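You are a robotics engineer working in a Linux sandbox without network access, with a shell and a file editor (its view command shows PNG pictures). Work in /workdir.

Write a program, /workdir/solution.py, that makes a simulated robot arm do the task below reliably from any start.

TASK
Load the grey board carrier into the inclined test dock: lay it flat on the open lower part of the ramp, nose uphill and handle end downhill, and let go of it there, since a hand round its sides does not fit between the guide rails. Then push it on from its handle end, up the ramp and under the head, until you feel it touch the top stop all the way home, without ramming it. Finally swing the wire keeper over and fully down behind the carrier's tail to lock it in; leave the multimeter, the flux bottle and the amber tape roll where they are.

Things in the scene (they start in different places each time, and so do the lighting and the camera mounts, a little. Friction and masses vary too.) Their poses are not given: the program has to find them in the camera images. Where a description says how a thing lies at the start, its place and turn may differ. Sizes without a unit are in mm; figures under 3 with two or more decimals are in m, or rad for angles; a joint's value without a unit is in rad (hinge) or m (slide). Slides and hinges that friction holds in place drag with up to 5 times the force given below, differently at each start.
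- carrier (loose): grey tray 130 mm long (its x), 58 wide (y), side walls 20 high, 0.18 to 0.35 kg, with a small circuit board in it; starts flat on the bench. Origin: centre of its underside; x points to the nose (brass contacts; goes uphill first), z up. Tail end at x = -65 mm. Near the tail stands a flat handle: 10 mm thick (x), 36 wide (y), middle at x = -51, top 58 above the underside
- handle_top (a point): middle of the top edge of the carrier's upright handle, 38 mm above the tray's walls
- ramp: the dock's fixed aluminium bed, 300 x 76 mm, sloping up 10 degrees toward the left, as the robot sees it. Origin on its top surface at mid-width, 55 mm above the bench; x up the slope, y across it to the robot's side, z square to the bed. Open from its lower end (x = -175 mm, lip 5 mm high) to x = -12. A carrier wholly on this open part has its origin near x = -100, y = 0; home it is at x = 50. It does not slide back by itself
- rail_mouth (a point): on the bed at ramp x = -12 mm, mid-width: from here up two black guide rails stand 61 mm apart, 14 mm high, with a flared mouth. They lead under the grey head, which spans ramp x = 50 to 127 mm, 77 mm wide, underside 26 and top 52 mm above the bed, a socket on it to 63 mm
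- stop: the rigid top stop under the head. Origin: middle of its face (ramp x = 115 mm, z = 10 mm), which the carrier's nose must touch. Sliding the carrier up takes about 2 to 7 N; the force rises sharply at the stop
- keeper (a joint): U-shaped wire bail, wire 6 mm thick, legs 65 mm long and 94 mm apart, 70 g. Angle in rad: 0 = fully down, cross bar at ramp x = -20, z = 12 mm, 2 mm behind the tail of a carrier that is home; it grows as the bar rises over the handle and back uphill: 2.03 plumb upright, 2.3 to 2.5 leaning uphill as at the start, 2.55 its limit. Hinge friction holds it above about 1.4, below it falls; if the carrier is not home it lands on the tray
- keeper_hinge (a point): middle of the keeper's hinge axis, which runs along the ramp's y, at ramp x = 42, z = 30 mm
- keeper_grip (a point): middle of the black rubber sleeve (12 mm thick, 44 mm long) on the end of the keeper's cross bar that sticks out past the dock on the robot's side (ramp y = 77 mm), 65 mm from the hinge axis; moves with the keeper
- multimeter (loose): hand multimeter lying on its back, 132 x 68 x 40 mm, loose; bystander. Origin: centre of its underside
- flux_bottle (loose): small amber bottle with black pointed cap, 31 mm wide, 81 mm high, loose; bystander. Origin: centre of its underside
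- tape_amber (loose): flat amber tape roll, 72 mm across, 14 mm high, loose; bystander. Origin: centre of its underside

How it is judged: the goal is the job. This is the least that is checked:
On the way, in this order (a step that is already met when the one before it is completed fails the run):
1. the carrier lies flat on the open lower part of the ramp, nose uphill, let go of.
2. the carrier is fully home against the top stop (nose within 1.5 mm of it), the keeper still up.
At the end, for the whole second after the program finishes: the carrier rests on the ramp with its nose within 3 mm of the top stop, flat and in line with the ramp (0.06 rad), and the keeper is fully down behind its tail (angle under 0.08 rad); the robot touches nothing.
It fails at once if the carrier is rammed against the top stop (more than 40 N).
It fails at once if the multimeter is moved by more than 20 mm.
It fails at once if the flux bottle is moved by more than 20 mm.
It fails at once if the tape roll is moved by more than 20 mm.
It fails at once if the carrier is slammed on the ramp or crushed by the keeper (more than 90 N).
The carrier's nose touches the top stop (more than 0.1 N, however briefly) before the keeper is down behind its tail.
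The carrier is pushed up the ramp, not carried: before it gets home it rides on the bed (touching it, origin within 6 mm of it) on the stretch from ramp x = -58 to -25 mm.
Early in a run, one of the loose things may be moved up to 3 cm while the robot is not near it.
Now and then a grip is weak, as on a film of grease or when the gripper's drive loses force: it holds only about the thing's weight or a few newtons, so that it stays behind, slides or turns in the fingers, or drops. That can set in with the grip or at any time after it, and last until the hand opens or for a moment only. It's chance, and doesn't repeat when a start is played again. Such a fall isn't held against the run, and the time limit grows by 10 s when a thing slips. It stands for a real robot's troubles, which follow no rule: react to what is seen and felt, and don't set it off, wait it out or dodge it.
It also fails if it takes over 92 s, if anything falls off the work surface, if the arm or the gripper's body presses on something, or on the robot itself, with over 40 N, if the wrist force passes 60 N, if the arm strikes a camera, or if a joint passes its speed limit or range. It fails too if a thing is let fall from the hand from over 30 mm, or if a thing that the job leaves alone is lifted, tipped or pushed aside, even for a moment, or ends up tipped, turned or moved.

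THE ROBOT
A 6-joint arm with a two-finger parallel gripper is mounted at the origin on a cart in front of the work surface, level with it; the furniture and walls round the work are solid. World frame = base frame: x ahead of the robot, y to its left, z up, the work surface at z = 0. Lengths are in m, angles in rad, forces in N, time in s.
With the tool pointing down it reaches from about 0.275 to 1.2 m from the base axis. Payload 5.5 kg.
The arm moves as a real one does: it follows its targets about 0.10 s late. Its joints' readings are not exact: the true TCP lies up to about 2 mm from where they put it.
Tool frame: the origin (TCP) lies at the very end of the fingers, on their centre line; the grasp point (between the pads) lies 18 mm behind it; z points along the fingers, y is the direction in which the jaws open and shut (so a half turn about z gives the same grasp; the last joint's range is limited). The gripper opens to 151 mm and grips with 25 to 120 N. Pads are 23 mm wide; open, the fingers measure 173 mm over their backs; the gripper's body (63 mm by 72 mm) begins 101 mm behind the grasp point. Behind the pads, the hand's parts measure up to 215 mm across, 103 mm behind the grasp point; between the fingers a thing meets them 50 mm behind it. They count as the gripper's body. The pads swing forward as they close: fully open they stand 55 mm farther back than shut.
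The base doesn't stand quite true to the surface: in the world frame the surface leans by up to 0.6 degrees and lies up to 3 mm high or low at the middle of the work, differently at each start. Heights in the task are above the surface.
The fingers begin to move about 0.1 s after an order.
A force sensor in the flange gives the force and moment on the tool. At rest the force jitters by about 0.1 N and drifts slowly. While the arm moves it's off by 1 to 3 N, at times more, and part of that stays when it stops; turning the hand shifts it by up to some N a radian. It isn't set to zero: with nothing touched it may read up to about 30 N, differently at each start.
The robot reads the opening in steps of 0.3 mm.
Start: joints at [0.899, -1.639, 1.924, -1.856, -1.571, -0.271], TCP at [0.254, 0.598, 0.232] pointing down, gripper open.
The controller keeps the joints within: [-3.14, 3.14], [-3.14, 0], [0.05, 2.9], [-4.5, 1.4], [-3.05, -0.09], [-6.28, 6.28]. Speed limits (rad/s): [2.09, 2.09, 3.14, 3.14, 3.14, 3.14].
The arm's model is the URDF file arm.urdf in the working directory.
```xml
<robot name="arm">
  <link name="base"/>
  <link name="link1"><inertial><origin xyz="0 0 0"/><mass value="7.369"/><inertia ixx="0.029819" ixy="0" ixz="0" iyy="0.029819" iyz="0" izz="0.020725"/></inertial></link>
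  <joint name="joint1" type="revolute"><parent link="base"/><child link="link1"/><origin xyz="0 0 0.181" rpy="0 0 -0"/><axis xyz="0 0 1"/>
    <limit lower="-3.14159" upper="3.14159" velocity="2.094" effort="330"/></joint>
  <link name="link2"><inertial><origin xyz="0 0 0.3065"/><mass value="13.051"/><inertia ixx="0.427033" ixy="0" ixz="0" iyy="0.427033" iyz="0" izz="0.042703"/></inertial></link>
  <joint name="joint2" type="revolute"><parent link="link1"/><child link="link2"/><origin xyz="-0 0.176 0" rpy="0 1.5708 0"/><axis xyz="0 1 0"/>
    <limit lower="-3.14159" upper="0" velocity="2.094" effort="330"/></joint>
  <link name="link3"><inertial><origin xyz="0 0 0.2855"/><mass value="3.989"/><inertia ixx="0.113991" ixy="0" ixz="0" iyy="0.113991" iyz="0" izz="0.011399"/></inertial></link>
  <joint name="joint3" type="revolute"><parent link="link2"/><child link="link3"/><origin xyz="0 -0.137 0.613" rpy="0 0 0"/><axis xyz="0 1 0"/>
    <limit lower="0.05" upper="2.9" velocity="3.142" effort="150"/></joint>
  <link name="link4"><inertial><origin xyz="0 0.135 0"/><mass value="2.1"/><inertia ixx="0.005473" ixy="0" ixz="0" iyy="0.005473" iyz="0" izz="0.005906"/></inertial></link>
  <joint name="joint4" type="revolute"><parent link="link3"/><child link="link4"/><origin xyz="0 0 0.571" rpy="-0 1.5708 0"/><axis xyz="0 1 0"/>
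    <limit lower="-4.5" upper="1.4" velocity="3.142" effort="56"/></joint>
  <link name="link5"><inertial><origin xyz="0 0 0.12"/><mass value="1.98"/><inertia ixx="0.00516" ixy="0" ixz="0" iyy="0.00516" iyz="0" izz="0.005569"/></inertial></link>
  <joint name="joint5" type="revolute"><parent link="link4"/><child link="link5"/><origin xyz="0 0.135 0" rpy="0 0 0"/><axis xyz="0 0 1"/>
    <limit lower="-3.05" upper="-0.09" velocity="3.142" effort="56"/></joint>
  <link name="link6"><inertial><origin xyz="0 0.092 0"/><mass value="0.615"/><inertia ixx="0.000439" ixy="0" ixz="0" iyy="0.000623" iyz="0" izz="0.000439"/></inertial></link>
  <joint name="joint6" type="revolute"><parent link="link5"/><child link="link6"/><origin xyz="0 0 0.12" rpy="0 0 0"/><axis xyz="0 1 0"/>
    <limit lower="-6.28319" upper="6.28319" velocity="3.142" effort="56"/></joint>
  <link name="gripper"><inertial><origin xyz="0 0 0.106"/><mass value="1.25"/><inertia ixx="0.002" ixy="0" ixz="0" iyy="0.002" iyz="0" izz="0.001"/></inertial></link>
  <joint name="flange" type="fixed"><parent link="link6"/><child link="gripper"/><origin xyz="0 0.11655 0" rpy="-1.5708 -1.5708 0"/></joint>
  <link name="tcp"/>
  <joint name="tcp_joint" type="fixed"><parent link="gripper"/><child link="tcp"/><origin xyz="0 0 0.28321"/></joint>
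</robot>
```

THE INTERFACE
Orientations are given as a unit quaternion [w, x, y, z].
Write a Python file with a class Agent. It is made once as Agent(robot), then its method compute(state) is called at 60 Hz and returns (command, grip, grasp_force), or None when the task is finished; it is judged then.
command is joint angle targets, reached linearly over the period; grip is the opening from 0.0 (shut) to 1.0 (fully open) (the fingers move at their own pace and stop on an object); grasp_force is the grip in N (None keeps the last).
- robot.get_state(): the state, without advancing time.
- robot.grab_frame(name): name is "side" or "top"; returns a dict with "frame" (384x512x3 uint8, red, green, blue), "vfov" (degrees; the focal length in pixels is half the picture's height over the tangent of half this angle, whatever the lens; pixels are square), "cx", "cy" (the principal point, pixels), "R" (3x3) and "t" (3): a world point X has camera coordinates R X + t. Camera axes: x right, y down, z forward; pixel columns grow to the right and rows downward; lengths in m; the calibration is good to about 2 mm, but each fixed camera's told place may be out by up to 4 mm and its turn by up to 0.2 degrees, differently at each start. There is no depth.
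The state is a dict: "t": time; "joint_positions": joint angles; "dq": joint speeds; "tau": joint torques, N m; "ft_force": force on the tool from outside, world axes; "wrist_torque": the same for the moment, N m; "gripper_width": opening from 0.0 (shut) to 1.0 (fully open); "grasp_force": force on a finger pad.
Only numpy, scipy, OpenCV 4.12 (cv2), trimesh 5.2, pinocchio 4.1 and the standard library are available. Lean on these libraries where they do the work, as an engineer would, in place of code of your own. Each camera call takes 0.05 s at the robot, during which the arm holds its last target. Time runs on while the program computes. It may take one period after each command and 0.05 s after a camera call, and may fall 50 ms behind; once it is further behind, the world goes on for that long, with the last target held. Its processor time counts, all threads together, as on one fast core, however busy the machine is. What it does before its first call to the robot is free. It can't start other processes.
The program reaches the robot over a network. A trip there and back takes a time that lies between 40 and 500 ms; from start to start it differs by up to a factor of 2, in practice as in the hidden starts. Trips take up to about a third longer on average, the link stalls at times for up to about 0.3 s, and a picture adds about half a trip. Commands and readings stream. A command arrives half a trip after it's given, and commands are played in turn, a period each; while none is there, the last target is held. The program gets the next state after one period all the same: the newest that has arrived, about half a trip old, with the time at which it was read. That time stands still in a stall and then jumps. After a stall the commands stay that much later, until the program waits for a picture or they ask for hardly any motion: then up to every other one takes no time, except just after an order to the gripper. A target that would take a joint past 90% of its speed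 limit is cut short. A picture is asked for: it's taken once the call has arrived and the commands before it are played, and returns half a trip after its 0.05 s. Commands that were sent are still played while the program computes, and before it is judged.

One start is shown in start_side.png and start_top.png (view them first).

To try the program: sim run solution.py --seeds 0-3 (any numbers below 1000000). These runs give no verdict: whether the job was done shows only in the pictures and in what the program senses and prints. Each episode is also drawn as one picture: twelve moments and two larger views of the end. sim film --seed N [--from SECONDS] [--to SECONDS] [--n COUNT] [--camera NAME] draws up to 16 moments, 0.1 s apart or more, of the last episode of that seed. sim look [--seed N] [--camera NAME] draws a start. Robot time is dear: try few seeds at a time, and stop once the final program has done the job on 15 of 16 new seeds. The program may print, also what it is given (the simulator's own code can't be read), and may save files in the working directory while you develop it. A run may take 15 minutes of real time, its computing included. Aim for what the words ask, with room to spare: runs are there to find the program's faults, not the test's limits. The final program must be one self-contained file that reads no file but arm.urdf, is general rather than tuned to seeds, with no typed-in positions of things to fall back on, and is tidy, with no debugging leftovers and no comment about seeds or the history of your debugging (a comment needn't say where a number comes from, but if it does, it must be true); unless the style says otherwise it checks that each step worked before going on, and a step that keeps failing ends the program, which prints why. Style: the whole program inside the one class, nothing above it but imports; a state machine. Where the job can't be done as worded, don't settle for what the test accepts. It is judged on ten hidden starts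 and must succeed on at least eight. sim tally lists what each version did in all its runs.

View /workdir/start_side.png

View /workdir/start_top.png

```bash
cd /workdir; ls -la; sim --help; sim run --help; sim look --help; sim film --help; nproc; python -V
```

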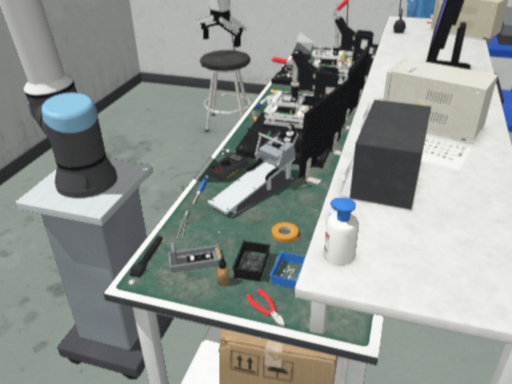

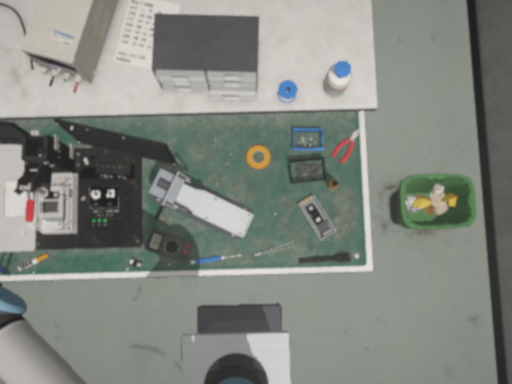

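```text
total 484
drwxr-xr-x  3 agent agent   4096 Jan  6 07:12 .
drwxr-xr-x 23 root  root    4096 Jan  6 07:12 ..
-rw-r--r--  1 agent agent   2863 Jan  1  1970 arm.urdf
drwxr-xr-x  2 agent agent   4096 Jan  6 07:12 pics
-rw-r--r--  1 agent agent 271170 Jan  1  1970 start_side.png
-rw-r--r--  1 agent agent 202828 Jan  1  1970 start_top.png
usage: sim [-h] {run,look,film,tally} ...

positional arguments:
  {run,look,film,tally}

options:
  -h, --help            show this help message and exit
usage: sim run [-h] [--seeds SEEDS] [--film] program

positional arguments:
  program

options:
  -h, --help     show this help message and exit
  --seeds SEEDS
  --film
usage: sim look [-h] [--seed SEED] [--camera CAMERA]

options:
  -h, --help       show this help message and exit
  --seed SEED
  --camera CAMERA
usage: sim film [-h] [--seed SEED] [--from START] [--to STOP] [--n N]
                [--camera CAMERA]

options:
  -h, --help       show this help message and exit
  --seed SEED
  --from START
  --to STOP
  --n N
  --camera CAMERA
4
Python 3.13.15
```

```bash
cd /workdir; ls pics; sim look --seed 1; sim look --seed 2 --camera top; sim tally; ls -la pics
python -c "
import cv2
a=cv2.imread('start_top.png')[110:280,120:380];b=cv2.imread('start_side.png')[120:310,130:340]
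cv2.imwrite('/tmp/a.png',cv2.resize(a,None,fx=5,fy=5,interpolation=cv2.INTER_CUBIC));cv2.imwrite('/tmp/b.png',cv2.resize(b,None,fx=5,fy=5,interpolation=cv2.INTER_CUBIC))"
```

View /tmp/a.png

View /tmp/b.png

```text
picture: /workdir/pics/look_1.png
picture: /workdir/pics/look_2.png
no runs yet
total 484
drwxr-xr-x 2 agent agent   4096 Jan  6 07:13 .
drwxr-xr-x 3 agent agent   4096 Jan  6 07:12 ..
-rw-r--r-- 1 agent agent 273255 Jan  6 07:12 look_1.png
-rw-r--r-- 1 agent agent 208917 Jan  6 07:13 look_2.png
```

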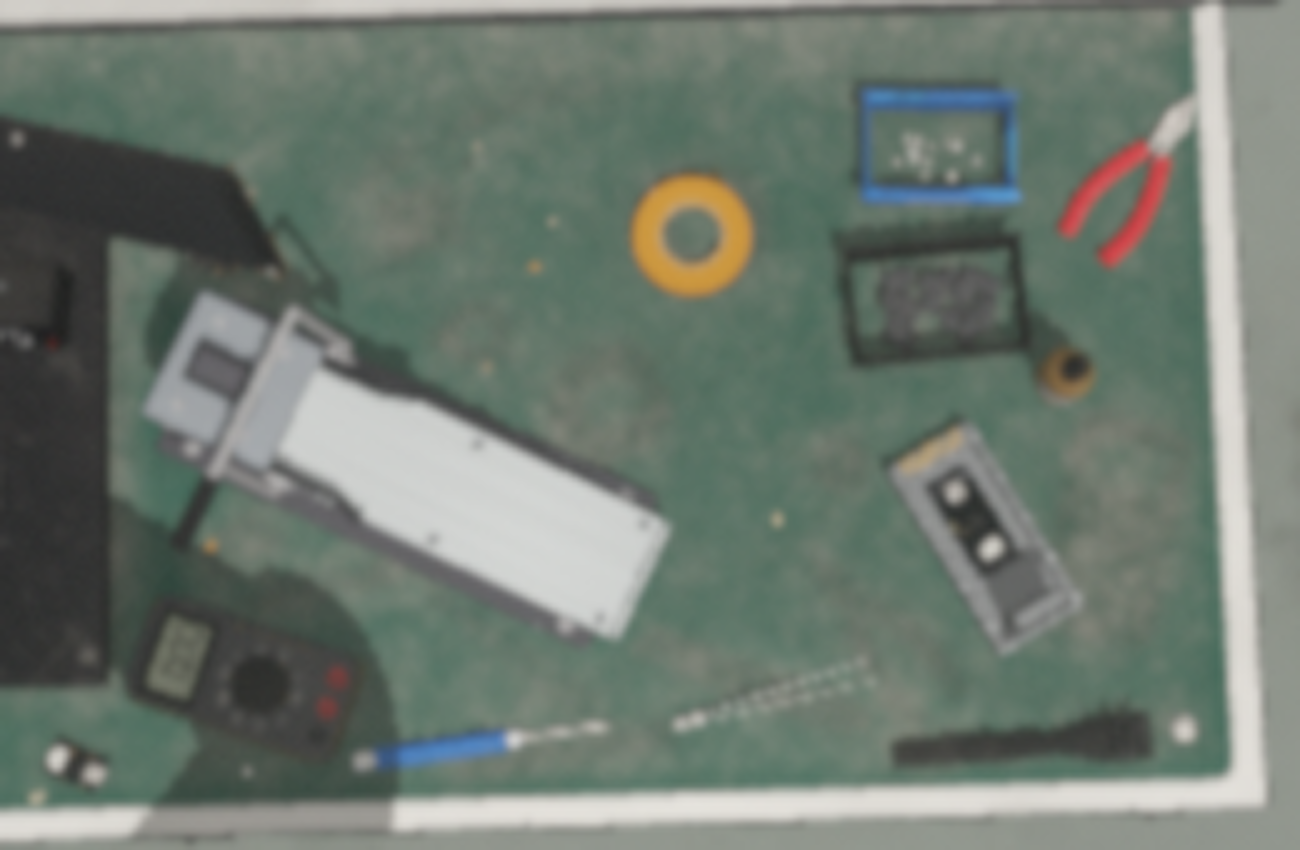

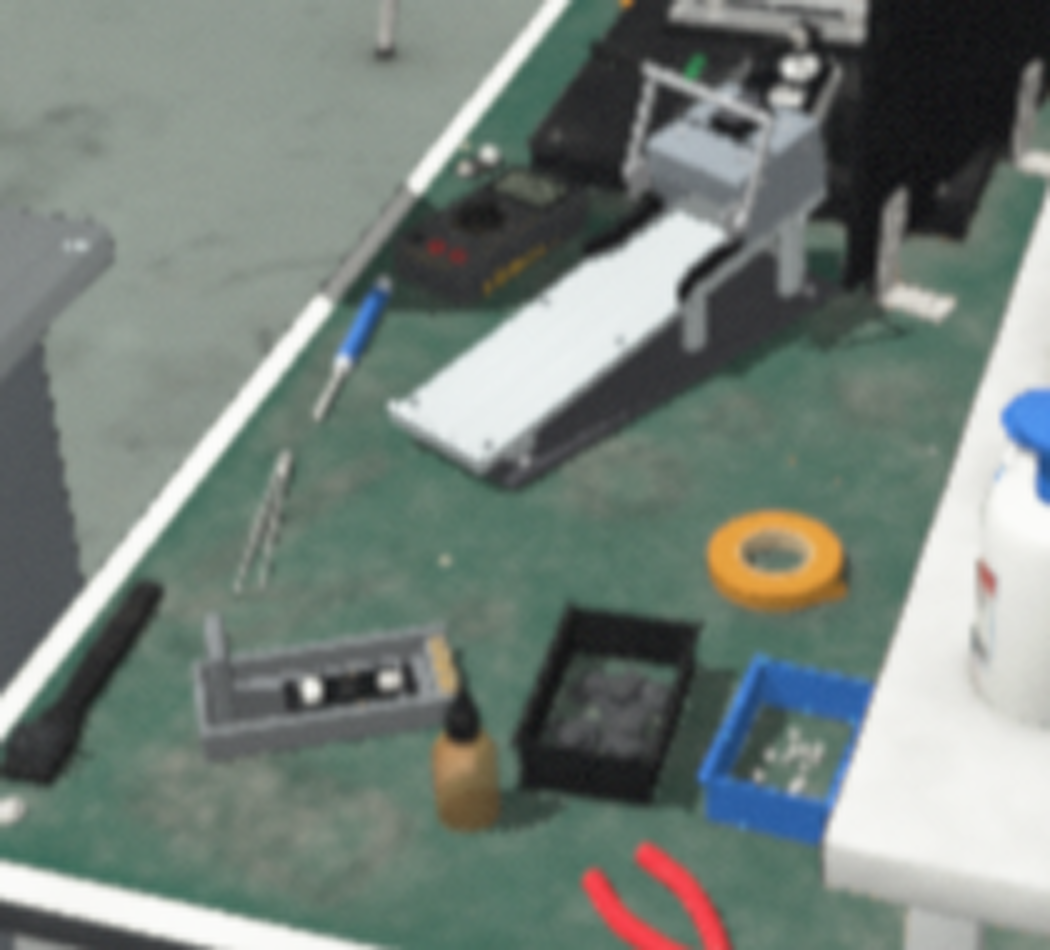

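```bash
cd /workdir; for s in 0 1 2 3 4 5 6 7 8 9 10 11; do for c in top side; do sim look --seed $s --camera $c >/dev/null; cp pics/look_$s.png /tmp/look_${c}_$s.png; done; done
python -c "
import cv2,numpy as np
for c,sl in (('top',np.s_[70:300,90:420]),('side',np.s_[100:330,80:410])):
    ims=[cv2.resize(cv2.imread(f'/tmp/look_{c}_{s}.png')[sl],None,fx=1.5,fy=1.5,interpolation=cv2.INTER_CUBIC) for s in range(12)]
    cv2.imwrite(f'/tmp/m_{c}.png',np.vstack([np.hstack(ims[i:i+4]) for i in (0,4,8)]))
"
```

View /tmp/m_top.png

View /tmp/m_side.png

```text
cp: cannot stat 'pics/look_0.png': No such file or directory
cp: cannot stat 'pics/look_0.png': No such file or directory
[ WARN:0@0.014] global loadsave.cpp:275 findDecoder imread_('/tmp/look_top_0.png'): can't open/read file: check file path/integrity
Traceback (most recent call last):
  File "<string>", line 4, in <module>
    ims=[cv2.resize(cv2.imread(f'/tmp/look_{c}_{s}.png')[sl],None,fx=1.5,fy=1.5,interpolation=cv2.INTER_CUBIC) for s in range(12)]
                    ~~~~~~~~~~~~~~~~~~~~~~~~~~~~~~~~~~~~^^^^
TypeError: 'NoneType' object is not subscriptable
```

```text
The path /tmp/m_top.png does not exist. Please provide a valid path.
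```

```text
The path /tmp/m_side.png does not exist. Please provide a valid path.
```

```bash
cd /workdir; sim look --seed 0; ls pics; for s in 12; do for c in top side; do sim look --seed $s --camera $c >/dev/null; cp pics/look_$s.png /tmp/look_${c}_$s.png; done; done
python -c "
import cv2,numpy as np
for c,sl in (('top',np.s_[70:300,90:420]),('side',np.s_[100:330,80:410])):
    ims=[cv2.resize(cv2.imread(f'/tmp/look_{c}_{s}.png')[sl],None,fx=1.5,fy=1.5,interpolation=cv2.INTER_CUBIC) for s in range(1,13)]
    cv2.imwrite(f'/tmp/m_{c}.png',np.vstack([np.hstack(ims[i:i+4]) for i in (0,4,8)]))
"
```

View /tmp/m_top.png

View /tmp/m_side.png

```text
picture: /workdir/pics/look_27.png
look_1.png
look_10.png
look_11.png
look_12.png
look_13.png
look_14.png
look_15.png
look_16.png
look_17.png
look_18.png
look_19.png
look_2.png
look_20.png
look_21.png
look_22.png
look_23.png
look_24.png
look_25.png
look_26.png
look_27.png
look_3.png
look_4.png
look_5.png
look_6.png
look_7.png
look_8.png
look_9.png
```

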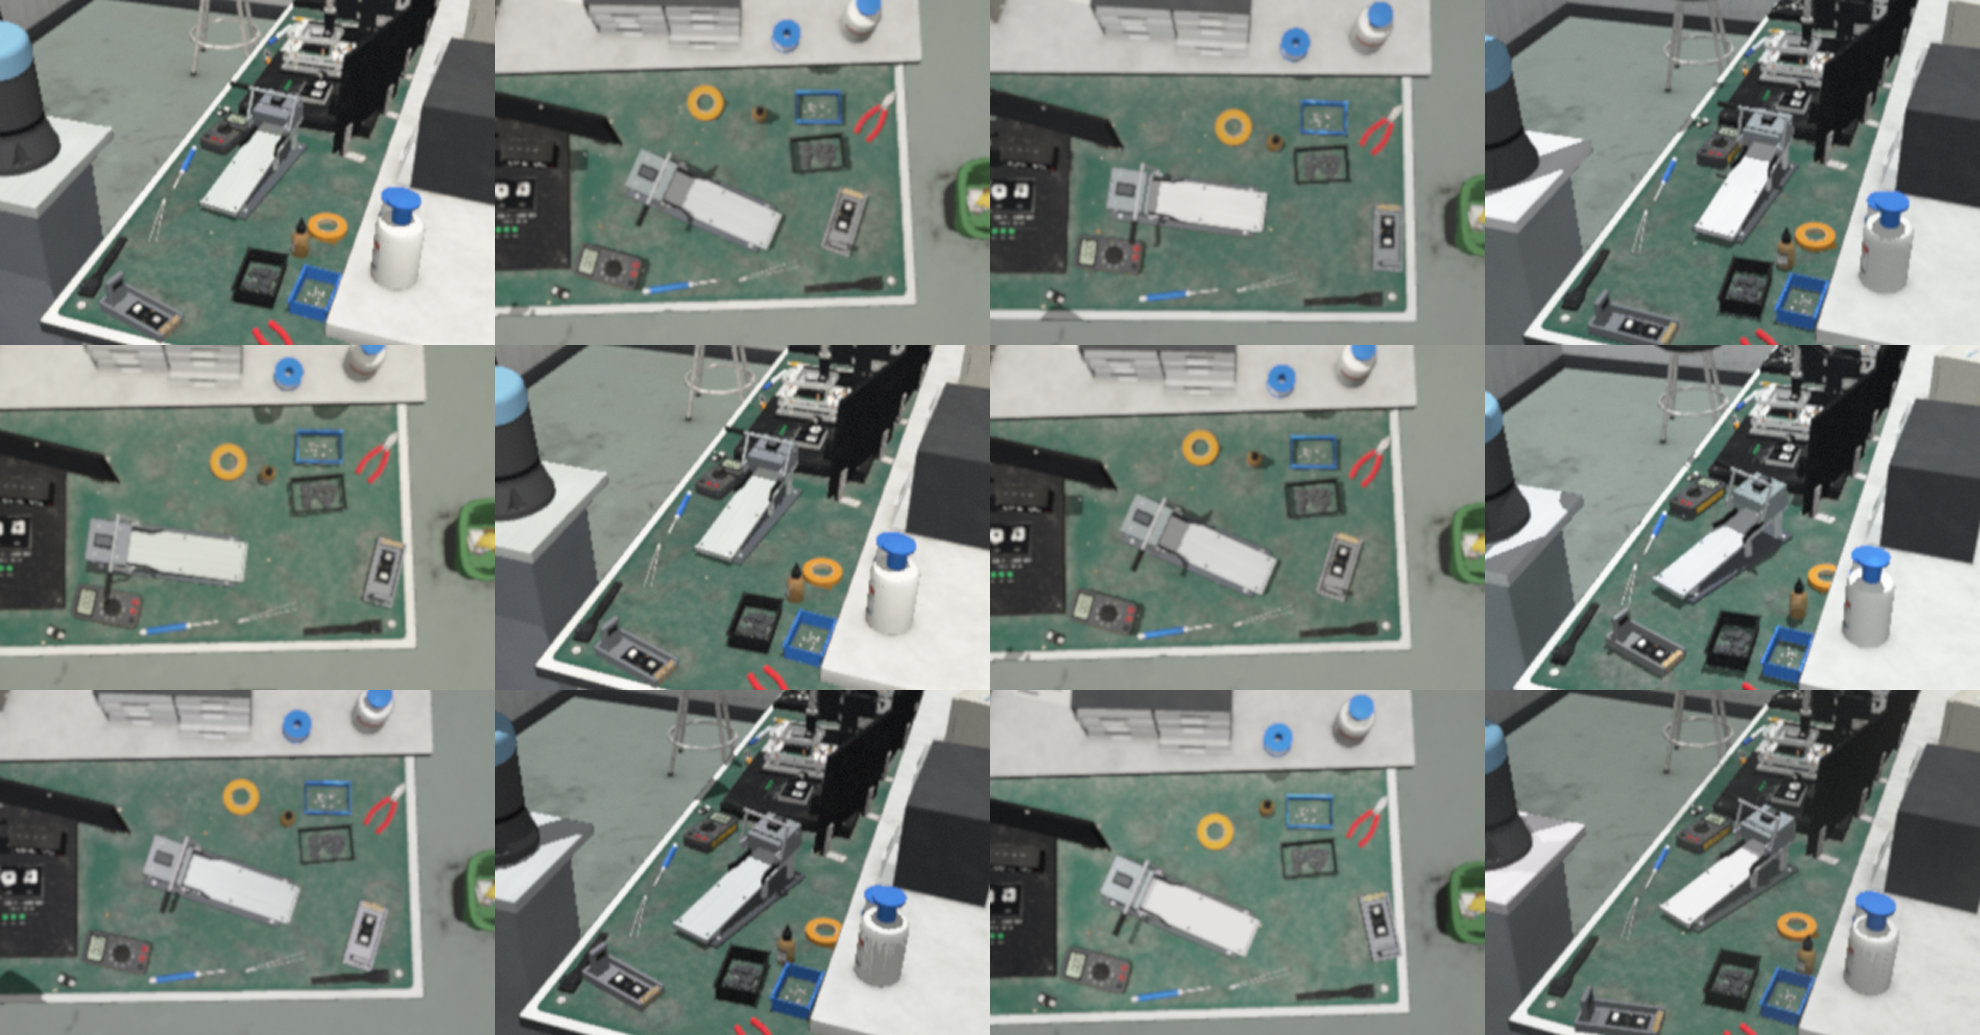

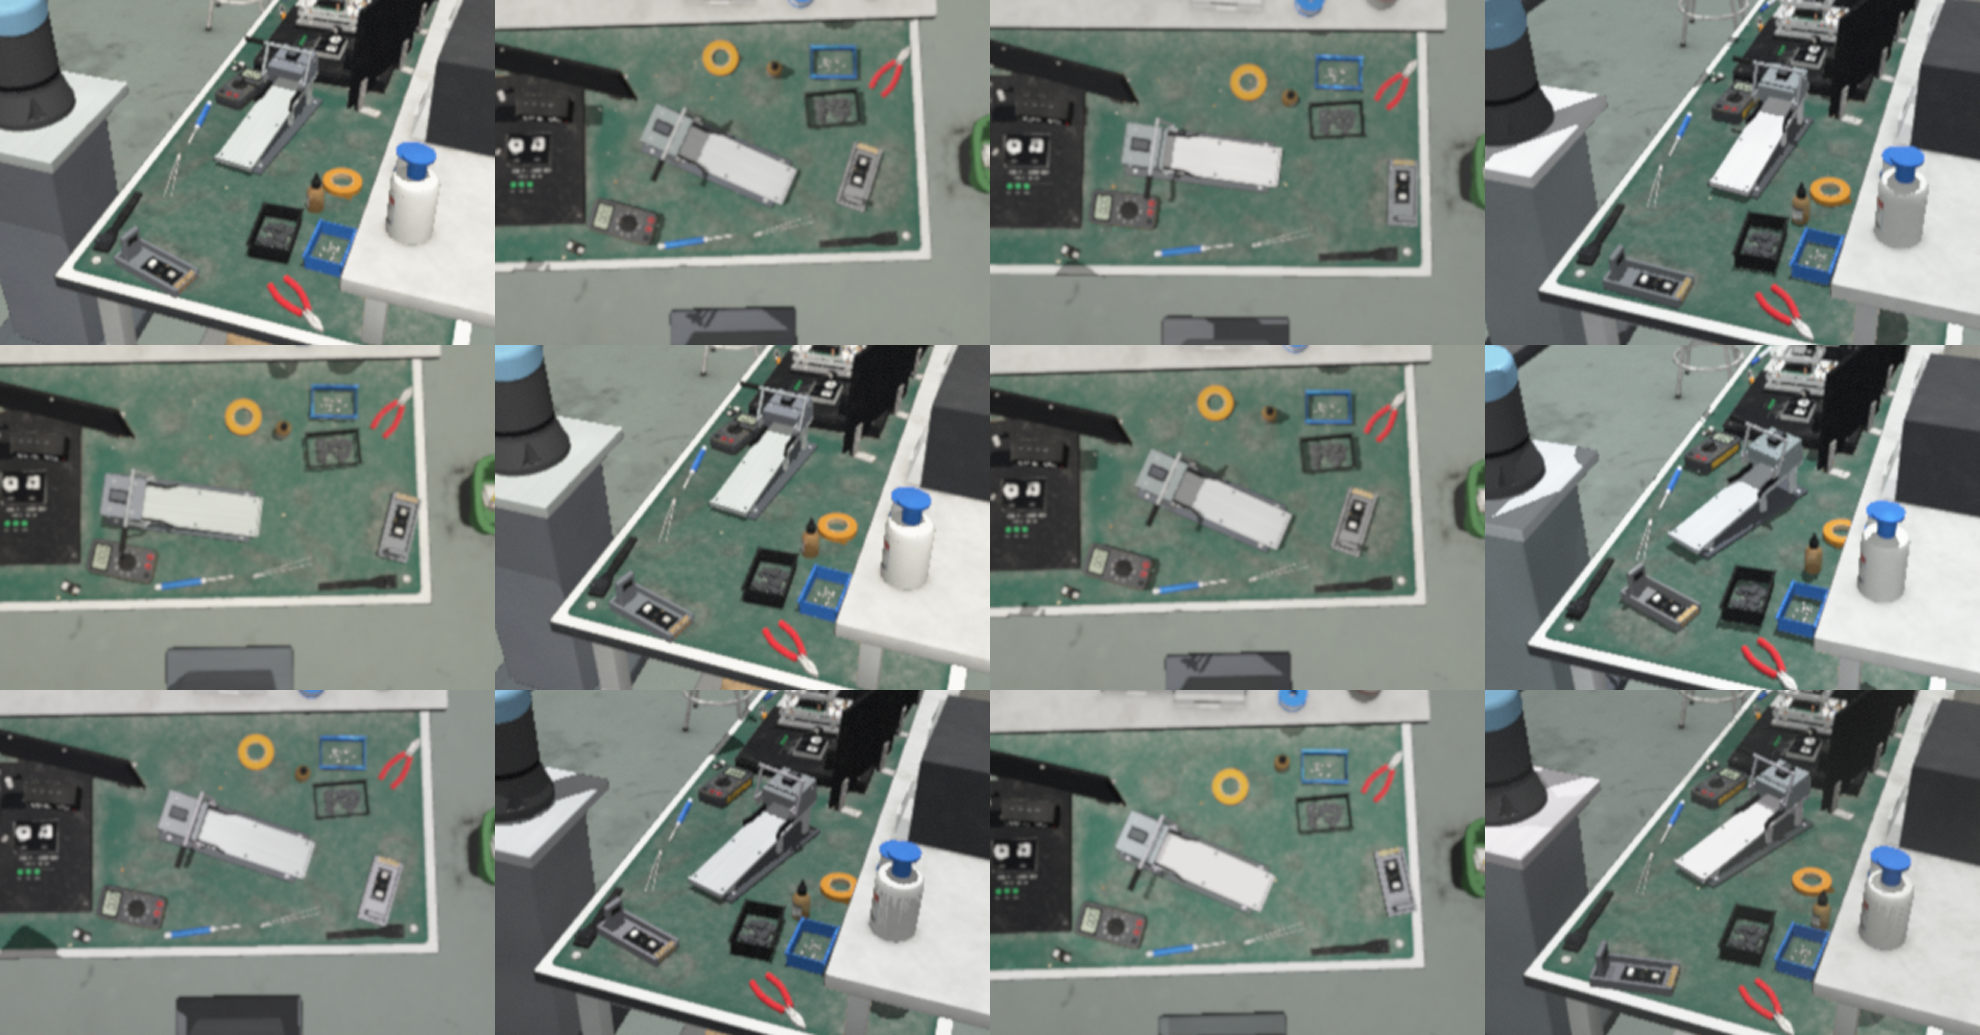

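```bash
cd /workdir; mkdir -p dev data; cat > dev/capture.py <<'E'
import numpy as np, pickle, time, os
class Agent:
    def __init__(s, robot):
        s.r=robot; s.n=0
    def compute(s, st):
        d={'st':st,'top':[],'side':[]}
        for i in range(2):
            for c in ('top','side'):
                d[c].append(s.r.grab_frame(c)); print(c, s.r.get_state()['t'])
        k=len([f for f in os.listdir('/workdir/data') if f.startswith('cap')])
        pickle.dump(d,open(f'/workdir/data/cap_{k}.pkl','wb'))
        print(k, st, {k:v for k,v in d['top'][0].items() if k!='frame'},{k:v for k,v in d['side'][0].items() if k!='frame'})
        return None
E
time sim run dev/capture.py --seeds 0-1; ls data
```

```text
seed 0: ran (2.23 s)
  peaks (forces smoothed over 0.04 s; joint_speed as a share of its limit): {'wrist_N': 0.05, 'joint_speed': 0.0}
  printed:
    top 0.175
    side 0.4083
    top 0.625
    side 0.8583
    0 {'t': 0.0, 'joint_positions': array([ 0.89899074, -1.63870492,  1.92421743, -1.85629648, -1.57079998,
           -0.2710239 ]), 'dq': array([ 0.00136995, -0.0007774 , -0.00254864, -0.00167325, -0.00182506,
           -0.00020552]), 'tau': array([-5.71404058e-03, -4.04386614e+01, -4.71494319e+01, -4.52732345e+00,
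           -1.48430142e-02,  1.82358860e-03]), 'ft_force': array([  8.1259579 ,  15.77400866, -26.43140973]), 'wrist_torque': array([ 0.37541252, -0.47371909, -0.16648358]), 'grasp_force': 0.0, 'gripper_width': 1.0005039787798409} {'vfov': 41.38049386580671, 'cx': 248.5142298384291, 'cy': 193.33790954667228, 'R': array([[ 0.00407338, -0.99998529, -0.00358057],
           [-0.99279999, -0.00361541, -0.11972928],
           [ 0.11971457,  0.0040425 , -0.99280012]]), 't': array([-0.04722646,  0.5878492 ,  1.46833733])} {'vfov': 42.520608325941645, 'cx': 255.49802810259632, 'cy': 189.1072886698586, 'R': array([[ 0.95308193,  0.30228525, -0.01607673],
           [ 0.15086015, -0.52035254, -0.84052034],
           [-0.26244246,  0.79865941, -0.5415414 ]]), 't': array([-0.50938443, -0.02124292,  1.57245312])}
seed 1: ran (2.28 s)
  peaks (forces smoothed over 0.04 s; joint_speed as a share of its limit): {'wrist_N': 0.04, 'joint_speed': 0.0}
  printed:
    top 0.1667
    side 0.4167
    top 0.6833
    side 0.9167
    1 {'t': 0.0, 'joint_positions': array([ 0.89900201, -1.63869463,  1.92420201, -1.85630776, -1.57079689,
           -0.27099457]), 'dq': array([-0.00062577,  0.00047866, -0.00265039,  0.0006995 ,  0.00307988,
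            0.00237566]), 'tau': array([-4.43523592e-01, -3.96286873e+01, -4.72991460e+01, -4.55719422e+00,
           -1.76317573e-02,  4.24483229e-03]), 'ft_force': array([  2.39208721, -14.92665566,  -6.81269705]), 'wrist_torque': array([-0.15530327,  0.065899  , -0.18748055]), 'grasp_force': 0.0, 'gripper_width': 1.0005039787798409} {'vfov': 41.38049386580671, 'cx': 248.5142298384291, 'cy': 193.33790954667228, 'R': array([[-0.01925829, -0.9997965 ,  0.00600672],
           [-0.99586091,  0.01864803, -0.08895668],
           [ 0.08882656, -0.00769502, -0.99601738]]), 't': array([-0.0541443 ,  0.55738411,  1.47941579])} {'vfov': 42.520608325941645, 'cx': 255.49802810259632, 'cy': 189.1072886698586, 'R': array([[ 0.94583508,  0.32418669, -0.01729148],
           [ 0.17068839, -0.54188788, -0.8229356 ],
           [-0.2761548 ,  0.7754099 , -0.56787147]]), 't': array([-0.5035038 , -0.05669723,  1.59290874])}
2 run
cap_0.pkl
cap_1.pkl

real	0m40.144s
user	0m0.035s
sys	0m0.012s
```

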